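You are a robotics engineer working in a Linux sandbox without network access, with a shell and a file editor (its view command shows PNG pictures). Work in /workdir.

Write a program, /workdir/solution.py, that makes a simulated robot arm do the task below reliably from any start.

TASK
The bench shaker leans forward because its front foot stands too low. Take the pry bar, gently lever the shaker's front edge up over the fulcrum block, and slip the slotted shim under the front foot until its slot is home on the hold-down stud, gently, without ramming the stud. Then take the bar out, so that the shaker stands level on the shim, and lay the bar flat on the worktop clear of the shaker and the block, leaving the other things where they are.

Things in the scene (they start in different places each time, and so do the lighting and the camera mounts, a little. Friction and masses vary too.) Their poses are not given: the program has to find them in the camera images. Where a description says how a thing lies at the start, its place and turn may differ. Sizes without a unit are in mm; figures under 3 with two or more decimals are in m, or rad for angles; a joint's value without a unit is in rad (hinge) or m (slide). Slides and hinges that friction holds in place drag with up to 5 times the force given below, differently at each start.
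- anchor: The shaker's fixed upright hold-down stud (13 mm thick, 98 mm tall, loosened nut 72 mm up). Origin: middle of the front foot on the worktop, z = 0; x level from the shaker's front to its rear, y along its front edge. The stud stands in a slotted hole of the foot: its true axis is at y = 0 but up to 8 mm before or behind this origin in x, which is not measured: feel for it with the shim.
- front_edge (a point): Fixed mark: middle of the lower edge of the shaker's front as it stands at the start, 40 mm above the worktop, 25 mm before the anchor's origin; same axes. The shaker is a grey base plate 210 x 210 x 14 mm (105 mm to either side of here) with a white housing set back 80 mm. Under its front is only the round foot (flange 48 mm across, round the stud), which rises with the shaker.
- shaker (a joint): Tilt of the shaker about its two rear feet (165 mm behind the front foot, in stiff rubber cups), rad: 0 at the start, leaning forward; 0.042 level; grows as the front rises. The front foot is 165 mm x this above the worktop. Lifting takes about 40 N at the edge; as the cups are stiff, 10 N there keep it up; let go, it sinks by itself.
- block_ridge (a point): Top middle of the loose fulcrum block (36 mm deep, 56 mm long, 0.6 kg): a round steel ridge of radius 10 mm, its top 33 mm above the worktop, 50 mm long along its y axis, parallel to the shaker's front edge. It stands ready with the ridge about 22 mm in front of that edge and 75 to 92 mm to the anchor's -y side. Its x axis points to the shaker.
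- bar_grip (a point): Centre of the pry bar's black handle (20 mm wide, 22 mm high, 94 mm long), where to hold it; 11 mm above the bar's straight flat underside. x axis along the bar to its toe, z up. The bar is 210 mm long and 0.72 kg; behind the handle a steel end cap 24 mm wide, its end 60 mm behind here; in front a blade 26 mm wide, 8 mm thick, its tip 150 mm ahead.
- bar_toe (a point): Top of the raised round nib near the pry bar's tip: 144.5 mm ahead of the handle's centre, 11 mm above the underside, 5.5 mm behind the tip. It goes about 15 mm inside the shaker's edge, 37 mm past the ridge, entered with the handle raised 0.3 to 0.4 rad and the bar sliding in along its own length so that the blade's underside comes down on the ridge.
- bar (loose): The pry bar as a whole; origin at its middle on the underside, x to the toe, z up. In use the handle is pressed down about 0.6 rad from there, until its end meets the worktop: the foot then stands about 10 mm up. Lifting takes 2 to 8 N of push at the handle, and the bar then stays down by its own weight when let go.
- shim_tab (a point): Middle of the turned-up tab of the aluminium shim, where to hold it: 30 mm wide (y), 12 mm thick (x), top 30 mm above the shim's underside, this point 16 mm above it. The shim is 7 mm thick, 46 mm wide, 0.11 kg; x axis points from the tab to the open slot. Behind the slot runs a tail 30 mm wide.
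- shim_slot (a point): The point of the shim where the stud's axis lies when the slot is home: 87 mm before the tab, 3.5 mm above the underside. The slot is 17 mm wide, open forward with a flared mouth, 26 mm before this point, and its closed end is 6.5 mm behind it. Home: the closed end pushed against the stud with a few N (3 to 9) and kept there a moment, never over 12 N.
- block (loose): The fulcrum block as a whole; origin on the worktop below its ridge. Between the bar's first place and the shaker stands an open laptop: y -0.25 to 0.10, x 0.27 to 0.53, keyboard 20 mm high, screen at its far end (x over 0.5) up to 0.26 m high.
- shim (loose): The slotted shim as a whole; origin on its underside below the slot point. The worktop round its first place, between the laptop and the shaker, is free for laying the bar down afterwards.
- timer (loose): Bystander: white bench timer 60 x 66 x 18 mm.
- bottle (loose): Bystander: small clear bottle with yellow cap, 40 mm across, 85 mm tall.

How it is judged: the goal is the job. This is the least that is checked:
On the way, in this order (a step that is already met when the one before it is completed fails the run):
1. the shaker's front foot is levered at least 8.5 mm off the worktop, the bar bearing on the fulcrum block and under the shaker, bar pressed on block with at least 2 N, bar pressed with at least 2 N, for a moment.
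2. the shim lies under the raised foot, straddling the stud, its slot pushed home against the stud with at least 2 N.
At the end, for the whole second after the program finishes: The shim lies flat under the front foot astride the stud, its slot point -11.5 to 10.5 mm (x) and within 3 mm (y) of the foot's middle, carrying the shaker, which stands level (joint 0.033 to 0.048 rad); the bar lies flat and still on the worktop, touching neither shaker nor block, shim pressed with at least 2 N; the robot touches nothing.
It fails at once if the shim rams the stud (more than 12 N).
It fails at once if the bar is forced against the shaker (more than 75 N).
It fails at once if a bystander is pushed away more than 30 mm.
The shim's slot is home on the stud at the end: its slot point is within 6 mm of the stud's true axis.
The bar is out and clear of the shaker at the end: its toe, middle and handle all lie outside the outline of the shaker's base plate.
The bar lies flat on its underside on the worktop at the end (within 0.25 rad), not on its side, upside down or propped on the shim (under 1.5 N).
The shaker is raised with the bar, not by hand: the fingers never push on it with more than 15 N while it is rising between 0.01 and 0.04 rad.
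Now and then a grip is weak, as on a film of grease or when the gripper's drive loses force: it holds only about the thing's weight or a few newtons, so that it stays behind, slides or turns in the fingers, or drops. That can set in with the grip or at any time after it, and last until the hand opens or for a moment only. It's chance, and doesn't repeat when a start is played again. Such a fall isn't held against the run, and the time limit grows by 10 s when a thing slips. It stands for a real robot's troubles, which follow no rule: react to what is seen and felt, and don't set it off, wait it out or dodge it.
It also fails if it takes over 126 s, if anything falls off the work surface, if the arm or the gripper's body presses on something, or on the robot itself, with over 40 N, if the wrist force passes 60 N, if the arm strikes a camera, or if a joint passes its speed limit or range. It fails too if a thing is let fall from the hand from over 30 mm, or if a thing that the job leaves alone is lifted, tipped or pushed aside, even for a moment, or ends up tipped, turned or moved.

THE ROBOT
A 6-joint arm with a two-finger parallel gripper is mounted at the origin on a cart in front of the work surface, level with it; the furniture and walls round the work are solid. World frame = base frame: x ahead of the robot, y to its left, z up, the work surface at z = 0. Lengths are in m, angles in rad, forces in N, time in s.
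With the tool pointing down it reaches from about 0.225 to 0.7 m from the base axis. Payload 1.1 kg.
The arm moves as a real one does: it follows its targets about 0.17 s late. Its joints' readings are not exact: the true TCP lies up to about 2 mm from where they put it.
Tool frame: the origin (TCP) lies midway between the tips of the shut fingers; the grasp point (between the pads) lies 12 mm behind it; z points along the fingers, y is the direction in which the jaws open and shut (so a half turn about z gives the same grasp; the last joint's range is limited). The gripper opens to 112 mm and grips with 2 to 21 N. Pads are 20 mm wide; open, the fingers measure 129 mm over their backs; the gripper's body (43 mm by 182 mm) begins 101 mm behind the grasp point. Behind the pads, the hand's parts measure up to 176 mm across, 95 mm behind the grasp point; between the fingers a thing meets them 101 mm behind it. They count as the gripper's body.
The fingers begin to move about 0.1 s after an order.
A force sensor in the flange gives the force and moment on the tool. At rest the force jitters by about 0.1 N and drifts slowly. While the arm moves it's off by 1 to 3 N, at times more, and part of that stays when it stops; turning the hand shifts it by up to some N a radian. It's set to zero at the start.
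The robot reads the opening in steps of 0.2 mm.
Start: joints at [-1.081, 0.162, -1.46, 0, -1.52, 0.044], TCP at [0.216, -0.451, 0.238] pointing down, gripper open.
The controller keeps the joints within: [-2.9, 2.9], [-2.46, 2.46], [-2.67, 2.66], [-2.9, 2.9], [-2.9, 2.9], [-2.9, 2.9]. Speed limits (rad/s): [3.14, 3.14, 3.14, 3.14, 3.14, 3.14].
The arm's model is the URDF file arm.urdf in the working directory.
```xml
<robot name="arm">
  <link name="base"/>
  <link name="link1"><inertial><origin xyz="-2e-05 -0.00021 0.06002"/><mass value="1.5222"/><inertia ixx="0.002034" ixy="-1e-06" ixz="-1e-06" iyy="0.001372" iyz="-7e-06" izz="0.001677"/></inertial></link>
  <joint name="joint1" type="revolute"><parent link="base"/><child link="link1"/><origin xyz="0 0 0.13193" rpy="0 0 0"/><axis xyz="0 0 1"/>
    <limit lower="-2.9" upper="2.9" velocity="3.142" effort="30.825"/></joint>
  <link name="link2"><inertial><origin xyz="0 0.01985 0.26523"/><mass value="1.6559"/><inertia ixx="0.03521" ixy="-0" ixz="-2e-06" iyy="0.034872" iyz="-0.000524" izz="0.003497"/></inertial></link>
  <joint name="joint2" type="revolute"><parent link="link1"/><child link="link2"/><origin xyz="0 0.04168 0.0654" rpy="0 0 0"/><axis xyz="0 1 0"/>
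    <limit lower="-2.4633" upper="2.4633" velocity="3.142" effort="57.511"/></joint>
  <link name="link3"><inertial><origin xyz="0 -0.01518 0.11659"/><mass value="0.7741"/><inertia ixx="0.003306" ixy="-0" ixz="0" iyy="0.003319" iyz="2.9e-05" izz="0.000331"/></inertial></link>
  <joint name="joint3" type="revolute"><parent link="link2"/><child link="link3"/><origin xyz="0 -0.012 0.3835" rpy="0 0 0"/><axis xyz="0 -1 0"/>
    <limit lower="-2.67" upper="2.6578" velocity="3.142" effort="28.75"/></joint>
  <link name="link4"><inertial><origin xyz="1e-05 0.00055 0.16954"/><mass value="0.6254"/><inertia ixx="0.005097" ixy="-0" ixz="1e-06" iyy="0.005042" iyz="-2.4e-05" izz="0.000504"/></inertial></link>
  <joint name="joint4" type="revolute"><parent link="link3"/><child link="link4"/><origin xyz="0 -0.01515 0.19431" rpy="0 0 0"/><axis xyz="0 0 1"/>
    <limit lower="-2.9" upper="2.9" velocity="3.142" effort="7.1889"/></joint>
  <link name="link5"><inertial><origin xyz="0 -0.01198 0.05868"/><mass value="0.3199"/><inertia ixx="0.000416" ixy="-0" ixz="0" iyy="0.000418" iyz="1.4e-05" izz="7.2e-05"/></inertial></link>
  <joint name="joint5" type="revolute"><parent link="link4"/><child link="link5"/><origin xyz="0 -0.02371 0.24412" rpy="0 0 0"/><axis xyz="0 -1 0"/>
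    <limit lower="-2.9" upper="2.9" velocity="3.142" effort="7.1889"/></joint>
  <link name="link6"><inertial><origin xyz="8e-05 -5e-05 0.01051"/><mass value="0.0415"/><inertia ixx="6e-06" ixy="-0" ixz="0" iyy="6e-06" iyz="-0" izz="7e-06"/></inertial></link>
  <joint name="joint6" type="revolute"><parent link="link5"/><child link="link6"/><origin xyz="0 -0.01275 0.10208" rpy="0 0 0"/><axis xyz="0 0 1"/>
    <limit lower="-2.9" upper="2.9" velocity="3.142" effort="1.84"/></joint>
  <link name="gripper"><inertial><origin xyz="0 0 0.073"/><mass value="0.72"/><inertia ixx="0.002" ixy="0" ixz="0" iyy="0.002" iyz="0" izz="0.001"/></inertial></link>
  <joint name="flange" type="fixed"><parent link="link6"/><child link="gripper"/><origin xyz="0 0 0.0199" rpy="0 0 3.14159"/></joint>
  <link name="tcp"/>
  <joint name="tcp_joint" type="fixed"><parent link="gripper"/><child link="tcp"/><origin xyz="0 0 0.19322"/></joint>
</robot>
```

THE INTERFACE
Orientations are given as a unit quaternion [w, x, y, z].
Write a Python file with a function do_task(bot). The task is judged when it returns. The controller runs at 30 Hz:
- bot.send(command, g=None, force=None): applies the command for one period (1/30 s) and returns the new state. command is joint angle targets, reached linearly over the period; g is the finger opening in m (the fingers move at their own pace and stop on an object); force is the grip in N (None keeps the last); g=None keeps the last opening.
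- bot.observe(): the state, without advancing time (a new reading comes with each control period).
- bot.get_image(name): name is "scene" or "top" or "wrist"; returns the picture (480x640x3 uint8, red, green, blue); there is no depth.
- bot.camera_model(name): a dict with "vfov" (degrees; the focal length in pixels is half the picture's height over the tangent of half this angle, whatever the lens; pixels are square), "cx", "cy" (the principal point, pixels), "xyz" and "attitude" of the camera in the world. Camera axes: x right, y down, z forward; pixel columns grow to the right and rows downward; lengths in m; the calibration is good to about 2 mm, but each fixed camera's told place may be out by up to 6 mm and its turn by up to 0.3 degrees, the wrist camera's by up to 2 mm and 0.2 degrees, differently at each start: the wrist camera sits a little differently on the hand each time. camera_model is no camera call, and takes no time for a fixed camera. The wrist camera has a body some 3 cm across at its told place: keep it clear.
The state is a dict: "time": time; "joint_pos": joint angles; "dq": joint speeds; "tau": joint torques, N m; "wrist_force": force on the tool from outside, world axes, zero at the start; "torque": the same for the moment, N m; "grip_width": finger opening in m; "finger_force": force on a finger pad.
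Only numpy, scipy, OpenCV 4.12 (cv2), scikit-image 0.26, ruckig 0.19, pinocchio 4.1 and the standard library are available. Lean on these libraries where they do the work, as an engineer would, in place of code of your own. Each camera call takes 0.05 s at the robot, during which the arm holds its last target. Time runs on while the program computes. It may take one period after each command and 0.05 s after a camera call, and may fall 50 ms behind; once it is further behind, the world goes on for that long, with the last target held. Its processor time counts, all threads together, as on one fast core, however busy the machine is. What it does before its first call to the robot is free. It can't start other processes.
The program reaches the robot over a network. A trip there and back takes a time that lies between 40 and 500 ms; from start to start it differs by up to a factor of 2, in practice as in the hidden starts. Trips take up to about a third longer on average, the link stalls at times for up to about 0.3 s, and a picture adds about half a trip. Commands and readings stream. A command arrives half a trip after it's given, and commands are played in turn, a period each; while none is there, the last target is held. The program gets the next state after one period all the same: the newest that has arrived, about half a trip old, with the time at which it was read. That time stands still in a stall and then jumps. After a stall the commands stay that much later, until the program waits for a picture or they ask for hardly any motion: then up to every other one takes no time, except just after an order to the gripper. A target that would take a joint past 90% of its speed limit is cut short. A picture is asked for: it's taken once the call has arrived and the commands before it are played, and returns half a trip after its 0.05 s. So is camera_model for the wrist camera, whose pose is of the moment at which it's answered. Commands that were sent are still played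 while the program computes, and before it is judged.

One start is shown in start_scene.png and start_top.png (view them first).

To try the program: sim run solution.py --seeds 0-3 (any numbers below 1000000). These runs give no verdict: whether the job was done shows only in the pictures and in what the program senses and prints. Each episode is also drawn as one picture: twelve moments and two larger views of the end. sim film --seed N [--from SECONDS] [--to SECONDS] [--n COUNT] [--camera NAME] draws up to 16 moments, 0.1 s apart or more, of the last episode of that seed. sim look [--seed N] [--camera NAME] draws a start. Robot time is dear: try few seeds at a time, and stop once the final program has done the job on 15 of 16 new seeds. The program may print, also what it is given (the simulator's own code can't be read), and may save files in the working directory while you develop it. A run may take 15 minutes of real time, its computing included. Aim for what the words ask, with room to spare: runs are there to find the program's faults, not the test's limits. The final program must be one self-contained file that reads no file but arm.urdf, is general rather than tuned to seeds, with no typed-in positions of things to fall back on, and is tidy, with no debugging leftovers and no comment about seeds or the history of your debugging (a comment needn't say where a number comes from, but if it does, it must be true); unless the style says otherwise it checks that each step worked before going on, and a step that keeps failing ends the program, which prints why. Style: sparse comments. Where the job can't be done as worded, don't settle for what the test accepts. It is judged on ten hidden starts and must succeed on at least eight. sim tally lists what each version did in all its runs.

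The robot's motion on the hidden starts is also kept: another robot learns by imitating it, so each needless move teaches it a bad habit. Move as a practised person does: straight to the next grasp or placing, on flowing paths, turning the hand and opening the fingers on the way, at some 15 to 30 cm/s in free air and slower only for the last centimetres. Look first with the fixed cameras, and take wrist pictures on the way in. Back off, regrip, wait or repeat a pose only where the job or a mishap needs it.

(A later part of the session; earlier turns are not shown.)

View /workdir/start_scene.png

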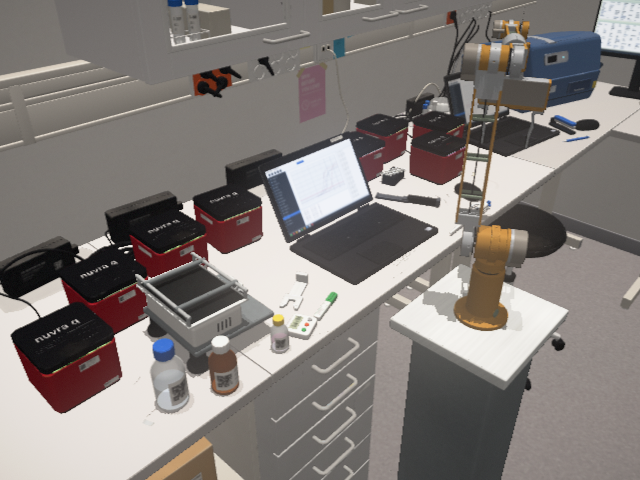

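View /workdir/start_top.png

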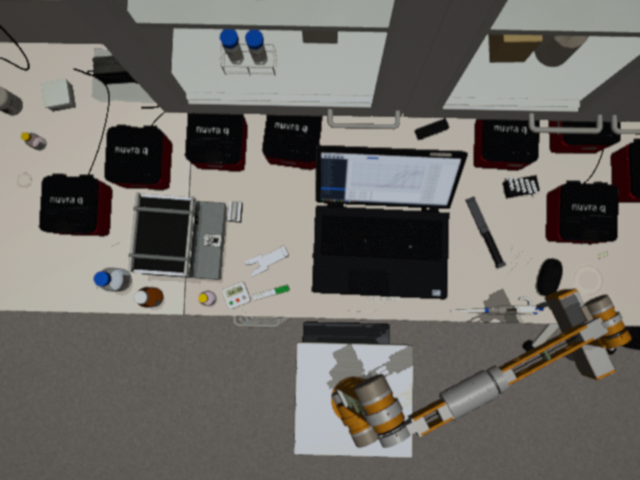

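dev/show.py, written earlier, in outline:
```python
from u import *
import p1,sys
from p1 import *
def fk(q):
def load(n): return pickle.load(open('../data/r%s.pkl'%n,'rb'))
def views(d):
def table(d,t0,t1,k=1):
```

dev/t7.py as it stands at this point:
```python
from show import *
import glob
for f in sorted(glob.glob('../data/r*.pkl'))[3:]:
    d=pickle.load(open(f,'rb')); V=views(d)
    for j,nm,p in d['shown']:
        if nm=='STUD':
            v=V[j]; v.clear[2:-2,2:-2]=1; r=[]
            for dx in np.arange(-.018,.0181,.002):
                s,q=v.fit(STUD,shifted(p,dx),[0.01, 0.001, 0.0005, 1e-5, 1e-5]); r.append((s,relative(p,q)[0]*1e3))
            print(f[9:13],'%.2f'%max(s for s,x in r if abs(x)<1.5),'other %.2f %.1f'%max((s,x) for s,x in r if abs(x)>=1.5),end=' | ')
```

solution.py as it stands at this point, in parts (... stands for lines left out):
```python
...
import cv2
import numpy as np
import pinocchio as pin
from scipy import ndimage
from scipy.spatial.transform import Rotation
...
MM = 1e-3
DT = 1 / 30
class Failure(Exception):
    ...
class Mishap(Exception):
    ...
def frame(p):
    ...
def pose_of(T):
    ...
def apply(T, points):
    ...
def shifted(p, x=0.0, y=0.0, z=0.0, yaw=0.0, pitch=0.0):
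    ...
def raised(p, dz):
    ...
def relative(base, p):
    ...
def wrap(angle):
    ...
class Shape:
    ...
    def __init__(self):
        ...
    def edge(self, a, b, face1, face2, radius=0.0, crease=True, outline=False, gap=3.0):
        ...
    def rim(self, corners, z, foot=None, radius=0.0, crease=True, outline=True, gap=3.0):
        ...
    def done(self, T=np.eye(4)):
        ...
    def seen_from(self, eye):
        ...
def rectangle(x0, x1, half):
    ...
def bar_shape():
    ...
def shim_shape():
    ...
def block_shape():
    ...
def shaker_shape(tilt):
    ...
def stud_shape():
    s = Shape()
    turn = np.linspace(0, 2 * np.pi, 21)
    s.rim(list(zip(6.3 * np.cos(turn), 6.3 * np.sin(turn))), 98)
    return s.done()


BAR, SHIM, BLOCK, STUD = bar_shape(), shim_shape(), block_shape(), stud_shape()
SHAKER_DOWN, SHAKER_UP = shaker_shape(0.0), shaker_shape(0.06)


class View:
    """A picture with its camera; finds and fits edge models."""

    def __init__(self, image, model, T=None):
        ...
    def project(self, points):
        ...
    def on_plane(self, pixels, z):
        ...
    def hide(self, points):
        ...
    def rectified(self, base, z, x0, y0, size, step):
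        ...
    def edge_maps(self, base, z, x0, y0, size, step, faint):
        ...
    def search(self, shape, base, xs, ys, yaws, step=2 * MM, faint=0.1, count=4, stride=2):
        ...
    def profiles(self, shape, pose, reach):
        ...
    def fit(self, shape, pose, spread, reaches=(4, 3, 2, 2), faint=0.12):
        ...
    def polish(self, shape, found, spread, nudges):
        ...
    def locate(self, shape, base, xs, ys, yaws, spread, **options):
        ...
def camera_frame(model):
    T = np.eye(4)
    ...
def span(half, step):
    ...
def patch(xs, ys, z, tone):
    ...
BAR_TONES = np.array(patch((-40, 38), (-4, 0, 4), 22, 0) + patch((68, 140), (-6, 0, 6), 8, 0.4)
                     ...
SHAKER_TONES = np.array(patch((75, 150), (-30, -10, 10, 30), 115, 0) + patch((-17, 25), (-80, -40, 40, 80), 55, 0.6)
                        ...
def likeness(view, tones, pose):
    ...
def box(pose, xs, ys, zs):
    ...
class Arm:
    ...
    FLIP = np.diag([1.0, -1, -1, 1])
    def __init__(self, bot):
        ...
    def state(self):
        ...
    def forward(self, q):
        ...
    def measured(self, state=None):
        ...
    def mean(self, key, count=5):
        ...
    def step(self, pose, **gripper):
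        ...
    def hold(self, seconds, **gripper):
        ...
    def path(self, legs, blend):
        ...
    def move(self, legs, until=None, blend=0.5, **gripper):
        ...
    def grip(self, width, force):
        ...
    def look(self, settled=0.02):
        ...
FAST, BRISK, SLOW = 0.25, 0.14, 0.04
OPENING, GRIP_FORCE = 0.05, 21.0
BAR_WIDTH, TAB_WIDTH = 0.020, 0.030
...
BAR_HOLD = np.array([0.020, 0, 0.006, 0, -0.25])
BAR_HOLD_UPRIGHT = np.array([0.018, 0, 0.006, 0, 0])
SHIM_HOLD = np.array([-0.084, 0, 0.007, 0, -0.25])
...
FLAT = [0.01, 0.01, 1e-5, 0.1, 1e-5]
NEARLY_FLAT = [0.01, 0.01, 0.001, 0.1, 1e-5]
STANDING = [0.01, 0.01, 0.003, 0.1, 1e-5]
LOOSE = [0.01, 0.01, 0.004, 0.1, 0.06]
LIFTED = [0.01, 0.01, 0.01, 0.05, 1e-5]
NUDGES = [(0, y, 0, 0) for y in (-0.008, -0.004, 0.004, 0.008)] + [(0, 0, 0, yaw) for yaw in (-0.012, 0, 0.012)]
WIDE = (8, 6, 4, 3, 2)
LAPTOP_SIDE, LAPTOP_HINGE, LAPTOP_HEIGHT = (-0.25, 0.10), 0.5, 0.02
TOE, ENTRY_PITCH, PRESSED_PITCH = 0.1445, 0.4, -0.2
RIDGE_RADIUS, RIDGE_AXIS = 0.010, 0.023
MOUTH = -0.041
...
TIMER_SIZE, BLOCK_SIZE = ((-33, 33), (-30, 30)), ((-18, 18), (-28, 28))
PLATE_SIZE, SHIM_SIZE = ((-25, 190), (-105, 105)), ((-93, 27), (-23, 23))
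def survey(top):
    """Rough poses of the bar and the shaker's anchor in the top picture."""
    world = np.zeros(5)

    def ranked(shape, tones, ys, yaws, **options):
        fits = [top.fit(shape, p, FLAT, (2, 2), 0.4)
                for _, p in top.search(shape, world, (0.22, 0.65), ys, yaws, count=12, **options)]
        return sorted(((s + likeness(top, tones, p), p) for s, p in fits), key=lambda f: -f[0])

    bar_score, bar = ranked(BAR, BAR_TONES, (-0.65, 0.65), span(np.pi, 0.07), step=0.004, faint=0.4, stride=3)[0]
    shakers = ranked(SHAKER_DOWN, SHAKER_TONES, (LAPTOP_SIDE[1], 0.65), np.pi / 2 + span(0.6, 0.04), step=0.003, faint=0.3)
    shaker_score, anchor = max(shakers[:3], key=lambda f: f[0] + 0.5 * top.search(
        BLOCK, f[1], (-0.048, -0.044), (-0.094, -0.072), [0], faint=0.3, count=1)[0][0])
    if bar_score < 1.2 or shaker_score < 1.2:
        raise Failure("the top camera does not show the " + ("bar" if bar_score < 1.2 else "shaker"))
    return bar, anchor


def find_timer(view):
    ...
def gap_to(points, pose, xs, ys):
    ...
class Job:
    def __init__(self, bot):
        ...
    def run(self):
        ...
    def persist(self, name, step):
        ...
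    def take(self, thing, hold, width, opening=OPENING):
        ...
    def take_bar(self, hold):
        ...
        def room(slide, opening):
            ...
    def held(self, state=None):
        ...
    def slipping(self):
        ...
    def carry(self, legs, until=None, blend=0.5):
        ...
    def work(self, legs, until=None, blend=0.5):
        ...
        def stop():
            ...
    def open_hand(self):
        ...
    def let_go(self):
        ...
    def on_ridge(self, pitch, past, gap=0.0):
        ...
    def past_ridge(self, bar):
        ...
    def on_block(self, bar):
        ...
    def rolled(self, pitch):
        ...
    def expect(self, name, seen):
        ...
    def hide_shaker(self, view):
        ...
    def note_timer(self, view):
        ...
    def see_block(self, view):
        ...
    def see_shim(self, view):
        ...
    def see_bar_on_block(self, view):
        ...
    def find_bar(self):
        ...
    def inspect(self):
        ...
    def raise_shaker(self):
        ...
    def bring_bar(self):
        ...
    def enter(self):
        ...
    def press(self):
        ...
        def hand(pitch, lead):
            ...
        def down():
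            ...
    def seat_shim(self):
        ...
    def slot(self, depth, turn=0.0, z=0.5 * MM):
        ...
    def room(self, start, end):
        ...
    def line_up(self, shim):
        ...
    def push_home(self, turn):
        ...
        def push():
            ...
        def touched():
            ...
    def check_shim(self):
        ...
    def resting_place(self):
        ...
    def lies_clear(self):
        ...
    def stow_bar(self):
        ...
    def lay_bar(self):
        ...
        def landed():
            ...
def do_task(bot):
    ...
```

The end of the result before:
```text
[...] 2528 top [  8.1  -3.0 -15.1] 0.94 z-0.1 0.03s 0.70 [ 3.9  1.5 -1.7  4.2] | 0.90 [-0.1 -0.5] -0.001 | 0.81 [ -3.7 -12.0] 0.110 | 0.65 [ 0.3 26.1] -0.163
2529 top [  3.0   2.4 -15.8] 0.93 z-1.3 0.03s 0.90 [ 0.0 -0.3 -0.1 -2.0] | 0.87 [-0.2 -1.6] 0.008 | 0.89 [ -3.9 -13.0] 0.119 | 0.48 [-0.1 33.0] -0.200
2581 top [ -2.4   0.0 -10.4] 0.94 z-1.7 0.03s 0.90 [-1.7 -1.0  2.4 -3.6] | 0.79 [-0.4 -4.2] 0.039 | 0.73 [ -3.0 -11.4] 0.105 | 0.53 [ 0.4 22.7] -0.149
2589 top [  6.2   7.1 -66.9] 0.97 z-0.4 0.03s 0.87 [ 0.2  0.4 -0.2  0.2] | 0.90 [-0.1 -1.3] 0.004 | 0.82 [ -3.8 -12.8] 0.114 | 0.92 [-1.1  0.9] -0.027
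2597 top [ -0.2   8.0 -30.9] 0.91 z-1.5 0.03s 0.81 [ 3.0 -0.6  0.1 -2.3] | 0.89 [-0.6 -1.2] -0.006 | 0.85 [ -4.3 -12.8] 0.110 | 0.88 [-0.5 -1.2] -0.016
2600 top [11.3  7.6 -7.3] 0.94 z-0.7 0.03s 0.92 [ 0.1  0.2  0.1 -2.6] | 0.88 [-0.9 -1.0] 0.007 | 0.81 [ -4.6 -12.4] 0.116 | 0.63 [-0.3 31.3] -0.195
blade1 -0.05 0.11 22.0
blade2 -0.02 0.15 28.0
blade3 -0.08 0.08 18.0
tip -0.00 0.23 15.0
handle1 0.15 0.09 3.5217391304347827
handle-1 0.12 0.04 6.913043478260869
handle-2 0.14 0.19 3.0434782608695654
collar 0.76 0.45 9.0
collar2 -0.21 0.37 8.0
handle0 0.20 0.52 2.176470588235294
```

```bash
cd /workdir/dev; cat > t9.py <<'E'
from show import *
import glob,time
sys.path.insert(0,'..'); import solution as S
from multiprocessing import Pool
np.set_printoptions(precision=1,suppress=True,linewidth=220,floatmode='fixed')
C=[]
for f in sorted(glob.glob('../data/r*.pkl'))[4:]:
    d=pickle.load(open(f,'rb'))
    for j,nm,p in d['shown']:
        if 'SHAKER' in nm and not (f[9:13]=='2382' and j==4):
            im,m,T,c,h=d['views'][j]; v=S.View(im,m,T)
            if nm=='SHAKER_DOWN': v.clear=c
            if f[9:13]=='2529' and j>3: continue
            if f[9:13]=='2529': p=np.array([.4306,.3308,-.001,1.594,0])
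            C.append((f[9:13],j,getattr(S,nm),v,p,nm))
def run(cfg):
    sf,ff,reach,nud=cfg; rng=np.random.default_rng(0); bad=[]; sc=[]; t=time.time()
    N={0:[(0,0,0,0)],1:[(0,y,0,0) for y in(-.006,-.003,.003,.006)]+[(x,0,0,0) for x in(-.006,-.003,.003,.006)]+[(0,0,0,w) for w in(-.015,0,.015)]}[nud]
    for n,j,sh,v,p,nm in C:
        sp=S.STANDING if nm=='SHAKER_DOWN' else S.LIFTED; R=[]
        for k in range(3):
            g=shifted(p,*rng.uniform(-1,1,4)*[.015,.012,.003,.05])
            c=v.search(sh,g,(-.028,.028),(-.024,.024),span(.09,.015),faint=sf,count=6,stride=1)
            b=max([v.fit(sh,q,sp,reach,ff) for _,q in c],key=lambda f:f[0])
            for _ in range(2): b=max([b]+[v.fit(sh,shifted(b[1],*u),sp,reach,ff) for u in N],key=lambda f:f[0])
            R.append(b); e=relative(p,b[1])[:4]*1e3; sc.append(b[0])
            if (abs(e)>[1.3,1,1.6,8]).any(): bad.append('%s/%d %.2f %s'%(n,j,b[0],e))
    return '%s bad %d/%d min %.2f med %.2f t %.2f %s'%(cfg,len(bad),3*len(C),min(sc),np.median(sc),(time.time()-t)/3/len(C),bad[:7])
with Pool(4) as P:
    for r in P.map(run,[(sf,ff,re,nu) for sf,ff in((.1,.12),(.5,.12),(.5,.3),(1,.3)) for re in((4,3,2,2),(7,4,2,2)) for nu in(0,1)]): print(r)
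E
python3 t9.py
```

```text
(0.1, 0.12, (4, 3, 2, 2), 0) bad 78/177 min 0.59 med 0.89 t 0.03 ['1940/3 0.73 [ 3.4 -0.0 -0.0  3.0]', '1943/2 0.82 [ 4.8 -0.1  0.3 -3.2]', '1943/2 0.68 [ 1.9  0.4 -0.1 46.4]', '1943/3 0.79 [ 2.9  0.1 -0.0 -3.3]', '1943/3 0.79 [ 2.9  0.0 -0.0 -3.0]', '1943/3 0.79 [ 2.9  0.0 -0.0 -2.9]', '1944/3 0.82 [ 2.9 -0.0 -0.0  1.0]']
(0.1, 0.12, (4, 3, 2, 2), 1) bad 17/177 min 0.74 med 0.91 t 0.07 ['2204/3 0.74 [-5.0 -0.1 -0.4 -5.5]', '2204/3 0.74 [-5.0 -0.1 -0.4 -5.5]', '2204/3 0.74 [-5.0 -0.1 -0.4 -5.5]', '2528/2 0.94 [ 1.0  0.1 -0.0 14.0]', '2528/2 0.94 [ 1.0  0.1  0.0 14.0]', '2528/2 0.94 [ 1.0  0.1 -0.0 14.0]', '2528/3 0.93 [ 0.5  0.7 -1.7 -0.0]']
(0.1, 0.12, (7, 4, 2, 2), 0) bad 42/177 min 0.64 med 0.91 t 0.03 ['1943/2 0.70 [ 1.8  0.3 -0.1 37.4]', '1943/3 0.79 [ 2.9  0.1 -0.0 -3.3]', '1943/3 0.79 [ 2.9  0.0 -0.0 -3.0]', '1943/3 0.79 [ 2.9  0.1 -0.1 -3.2]', '1944/3 0.82 [ 2.9 -0.0 -0.0  0.9]', '1945/3 0.78 [ 2.5 -0.0 -0.1  0.6]', '1945/3 0.78 [ 2.5 -0.0 -0.1  0.2]']
(0.1, 0.12, (7, 4, 2, 2), 1) bad 12/177 min 0.74 med 0.91 t 0.08 ['2204/3 0.74 [-5.0 -0.1 -0.4 -5.9]', '2204/3 0.74 [-5.0 -0.1 -0.4 -5.9]', '2204/3 0.74 [-5.0 -0.1 -0.4 -5.9]', '2528/2 0.94 [ 1.0  0.1  0.0 14.0]', '2528/2 0.94 [ 1.0  0.1  0.0 14.0]', '2528/2 0.94 [ 1.0  0.1  0.0 14.0]', '2529/2 0.93 [ 1.0  1.4 -0.3  1.4]']
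(0.5, 0.12, (4, 3, 2, 2), 0) bad 82/177 min 0.57 med 0.88 t 0.03 ['1940/3 0.70 [-4.0  0.0  0.1 -0.8]', '1943/2 0.82 [ 4.8 -0.1  0.3 -2.7]', '1943/2 0.83 [ 4.8 -0.0  0.2 -2.9]', '1943/3 0.79 [ 2.9  0.1 -0.0 -3.3]', '1943/3 0.79 [ 2.9  0.1 -0.1 -3.2]', '1943/3 0.79 [ 2.9  0.0 -0.0 -2.8]', '1944/2 0.57 [  7.1 -21.1  -2.7   1.1]']
(0.5, 0.12, (4, 3, 2, 2), 1) bad 23/177 min 0.60 med 0.91 t 0.07 ['1944/2 0.61 [  1.4 -21.2  -2.3   0.4]', '2204/2 0.77 [ 7.1  0.4  0.5 33.6]', '2204/3 0.74 [-5.0 -0.1 -0.4 -5.5]', '2204/3 0.74 [-5.0 -0.1 -0.4 -5.5]', '2204/3 0.74 [-5.0 -0.1 -0.4 -5.5]', '2386/3 0.62 [ 0.3  0.4 -0.1 52.5]', '2386/3 0.66 [ 7.8  0.5  0.0 29.2]']
(0.5, 0.12, (7, 4, 2, 2), 0) bad 36/177 min 0.62 med 0.90 t 0.03 ['1943/2 0.81 [ 4.8 -0.0  0.2 -3.2]', '1943/3 0.79 [ 2.9  0.1 -0.0 -3.3]', '1943/3 0.79 [ 2.9  0.1 -0.0 -3.1]', '1943/3 0.79 [ 2.9  0.0 -0.0 -3.0]', '1944/2 0.72 [5.3 0.0 0.2 1.0]', '1945/2 0.73 [ 4.6  0.0  0.1 -1.0]', '1945/3 0.78 [ 2.5 -0.0 -0.1  0.6]']
(0.5, 0.12, (7, 4, 2, 2), 1) bad 12/177 min 0.74 med 0.91 t 0.08 ['2204/3 0.74 [-5.0 -0.1 -0.4 -5.9]', '2204/3 0.74 [-5.0 -0.1 -0.4 -5.9]', '2204/3 0.74 [-5.0 -0.1 -0.4 -5.9]', '2528/2 0.94 [ 1.0  0.1  0.0 14.0]', '2528/2 0.94 [ 1.0  0.1  0.0 14.0]', '2528/2 0.94 [ 1.0  0.1  0.0 14.0]', '2529/2 0.93 [ 1.0  1.4 -0.3  1.4]']
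(0.5, 0.3, (4, 3, 2, 2), 0) bad 62/177 min 0.50 med 0.85 t 0.03 ['1940/3 0.66 [-4.0  0.0  0.1 -0.5]', '1943/2 0.76 [ 4.8 -0.1  0.3 -2.7]', '1943/2 0.76 [ 4.8 -0.0  0.3 -3.1]', '1943/3 0.76 [ 2.9  0.1 -0.0 -3.3]', '1943/3 0.76 [ 2.9  0.1 -0.0 -3.1]', '1943/3 0.77 [ 2.9  0.1 -0.0 -3.2]', '1944/2 0.53 [  6.9 -21.2  -2.4   1.5]']
(0.5, 0.3, (4, 3, 2, 2), 1) bad 17/177 min 0.58 med 0.87 t 0.07 ['1944/2 0.58 [  1.4 -21.3  -2.3   0.4]', '2204/3 0.70 [-5.0 -0.0 -0.4 -5.6]', '2204/3 0.70 [-5.0 -0.0 -0.4 -5.6]', '2204/3 0.70 [-5.0 -0.0 -0.4 -5.7]', '2208/2 0.74 [ 0.7  0.3 -0.1 11.4]', '2386/3 0.62 [ 7.8  0.5  0.0 29.5]', '2386/3 0.62 [ 7.7  0.5  0.1 29.8]']
(0.5, 0.3, (7, 4, 2, 2), 0) bad 21/177 min 0.64 med 0.87 t 0.03 ['1943/2 0.67 [ 1.6  0.3  0.1 30.4]', '1943/3 0.76 [ 2.9  0.0 -0.0 -2.9]', '1943/3 0.76 [ 2.9  0.0 -0.0 -2.9]', '1943/3 0.76 [ 2.9  0.0 -0.0 -2.9]', '2204/3 0.70 [ -5.2  -0.1  -0.9 -13.5]', '2204/3 0.64 [-11.6  -0.0  -0.4  -0.4]', '2204/3 0.64 [-11.6   0.0  -0.5   0.3]']
(0.5, 0.3, (7, 4, 2, 2), 1) bad 12/177 min 0.70 med 0.87 t 0.08 ['2204/3 0.70 [-5.0 -0.0 -0.4 -5.9]', '2204/3 0.70 [-5.0 -0.0 -0.4 -5.9]', '2204/3 0.70 [-5.1 -0.0 -0.4 -6.5]', '2528/2 0.89 [ 1.0  0.1  0.0 14.0]', '2528/2 0.89 [ 1.0  0.1  0.0 14.0]', '2528/2 0.89 [ 1.0  0.1  0.0 14.0]', '2529/2 0.89 [ 1.1  1.4 -0.3  1.4]']
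(1, 0.3, (4, 3, 2, 2), 0) bad 53/177 min 0.48 med 0.86 t 0.03 ['1940/3 0.68 [ 3.4 -0.0 -0.0  2.2]', '1940/3 0.68 [ 3.4 -0.0 -0.0  2.2]', '1940/5 0.67 [ 3.4 -0.0 -0.0  1.5]', '1940/5 0.67 [ 3.4 -0.0 -0.0  1.6]', '1943/2 0.64 [ 1.8  0.4 -0.1 42.7]', '1943/3 0.76 [ 2.9  0.1 -0.0 -3.3]', '1943/3 0.76 [ 2.9  0.1 -0.0 -3.1]']
(1, 0.3, (4, 3, 2, 2), 1) bad 16/177 min 0.55 med 0.87 t 0.07 ['2204/3 0.70 [-5.0 -0.0 -0.4 -5.6]', '2204/3 0.70 [-5.0 -0.0 -0.4 -5.6]', '2204/3 0.70 [-5.0 -0.0 -0.4 -5.6]', '2204/5 0.55 [-8.9  0.0  0.2 -1.2]', '2208/2 0.74 [ 0.7  0.3 -0.1 11.4]', '2380/3 0.60 [-14.4  -0.1   0.3   7.7]', '2528/2 0.89 [ 1.0  0.1  0.0 14.0]']
(1, 0.3, (7, 4, 2, 2), 0) bad 29/177 min 0.64 med 0.87 t 0.03 ['1940/3 0.68 [ 3.5 -0.0 -0.0  2.8]', '1940/3 0.68 [ 3.5 -0.0 -0.0  2.8]', '1940/5 0.67 [ 3.4 -0.0 -0.0  1.4]', '1940/5 0.67 [ 3.4 -0.0 -0.0  1.7]', '1943/2 0.67 [ 1.6  0.3  0.1 30.4]', '1943/3 0.76 [ 2.9  0.0 -0.0 -2.9]', '1943/3 0.76 [ 2.9  0.0 -0.0 -2.9]']
(1, 0.3, (7, 4, 2, 2), 1) bad 12/177 min 0.70 med 0.87 t 0.08 ['2204/3 0.70 [-5.0 -0.0 -0.4 -5.9]', '2204/3 0.70 [-5.0 -0.0 -0.4 -5.9]', '2204/3 0.70 [-5.0 -0.0 -0.4 -5.5]', '2528/2 0.89 [ 1.0  0.1  0.0 14.0]', '2528/2 0.89 [ 1.0  0.1  0.0 14.0]', '2528/2 0.89 [ 1.0  0.1  0.0 14.0]', '2529/2 0.89 [ 1.1  1.4 -0.3  1.4]']
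```

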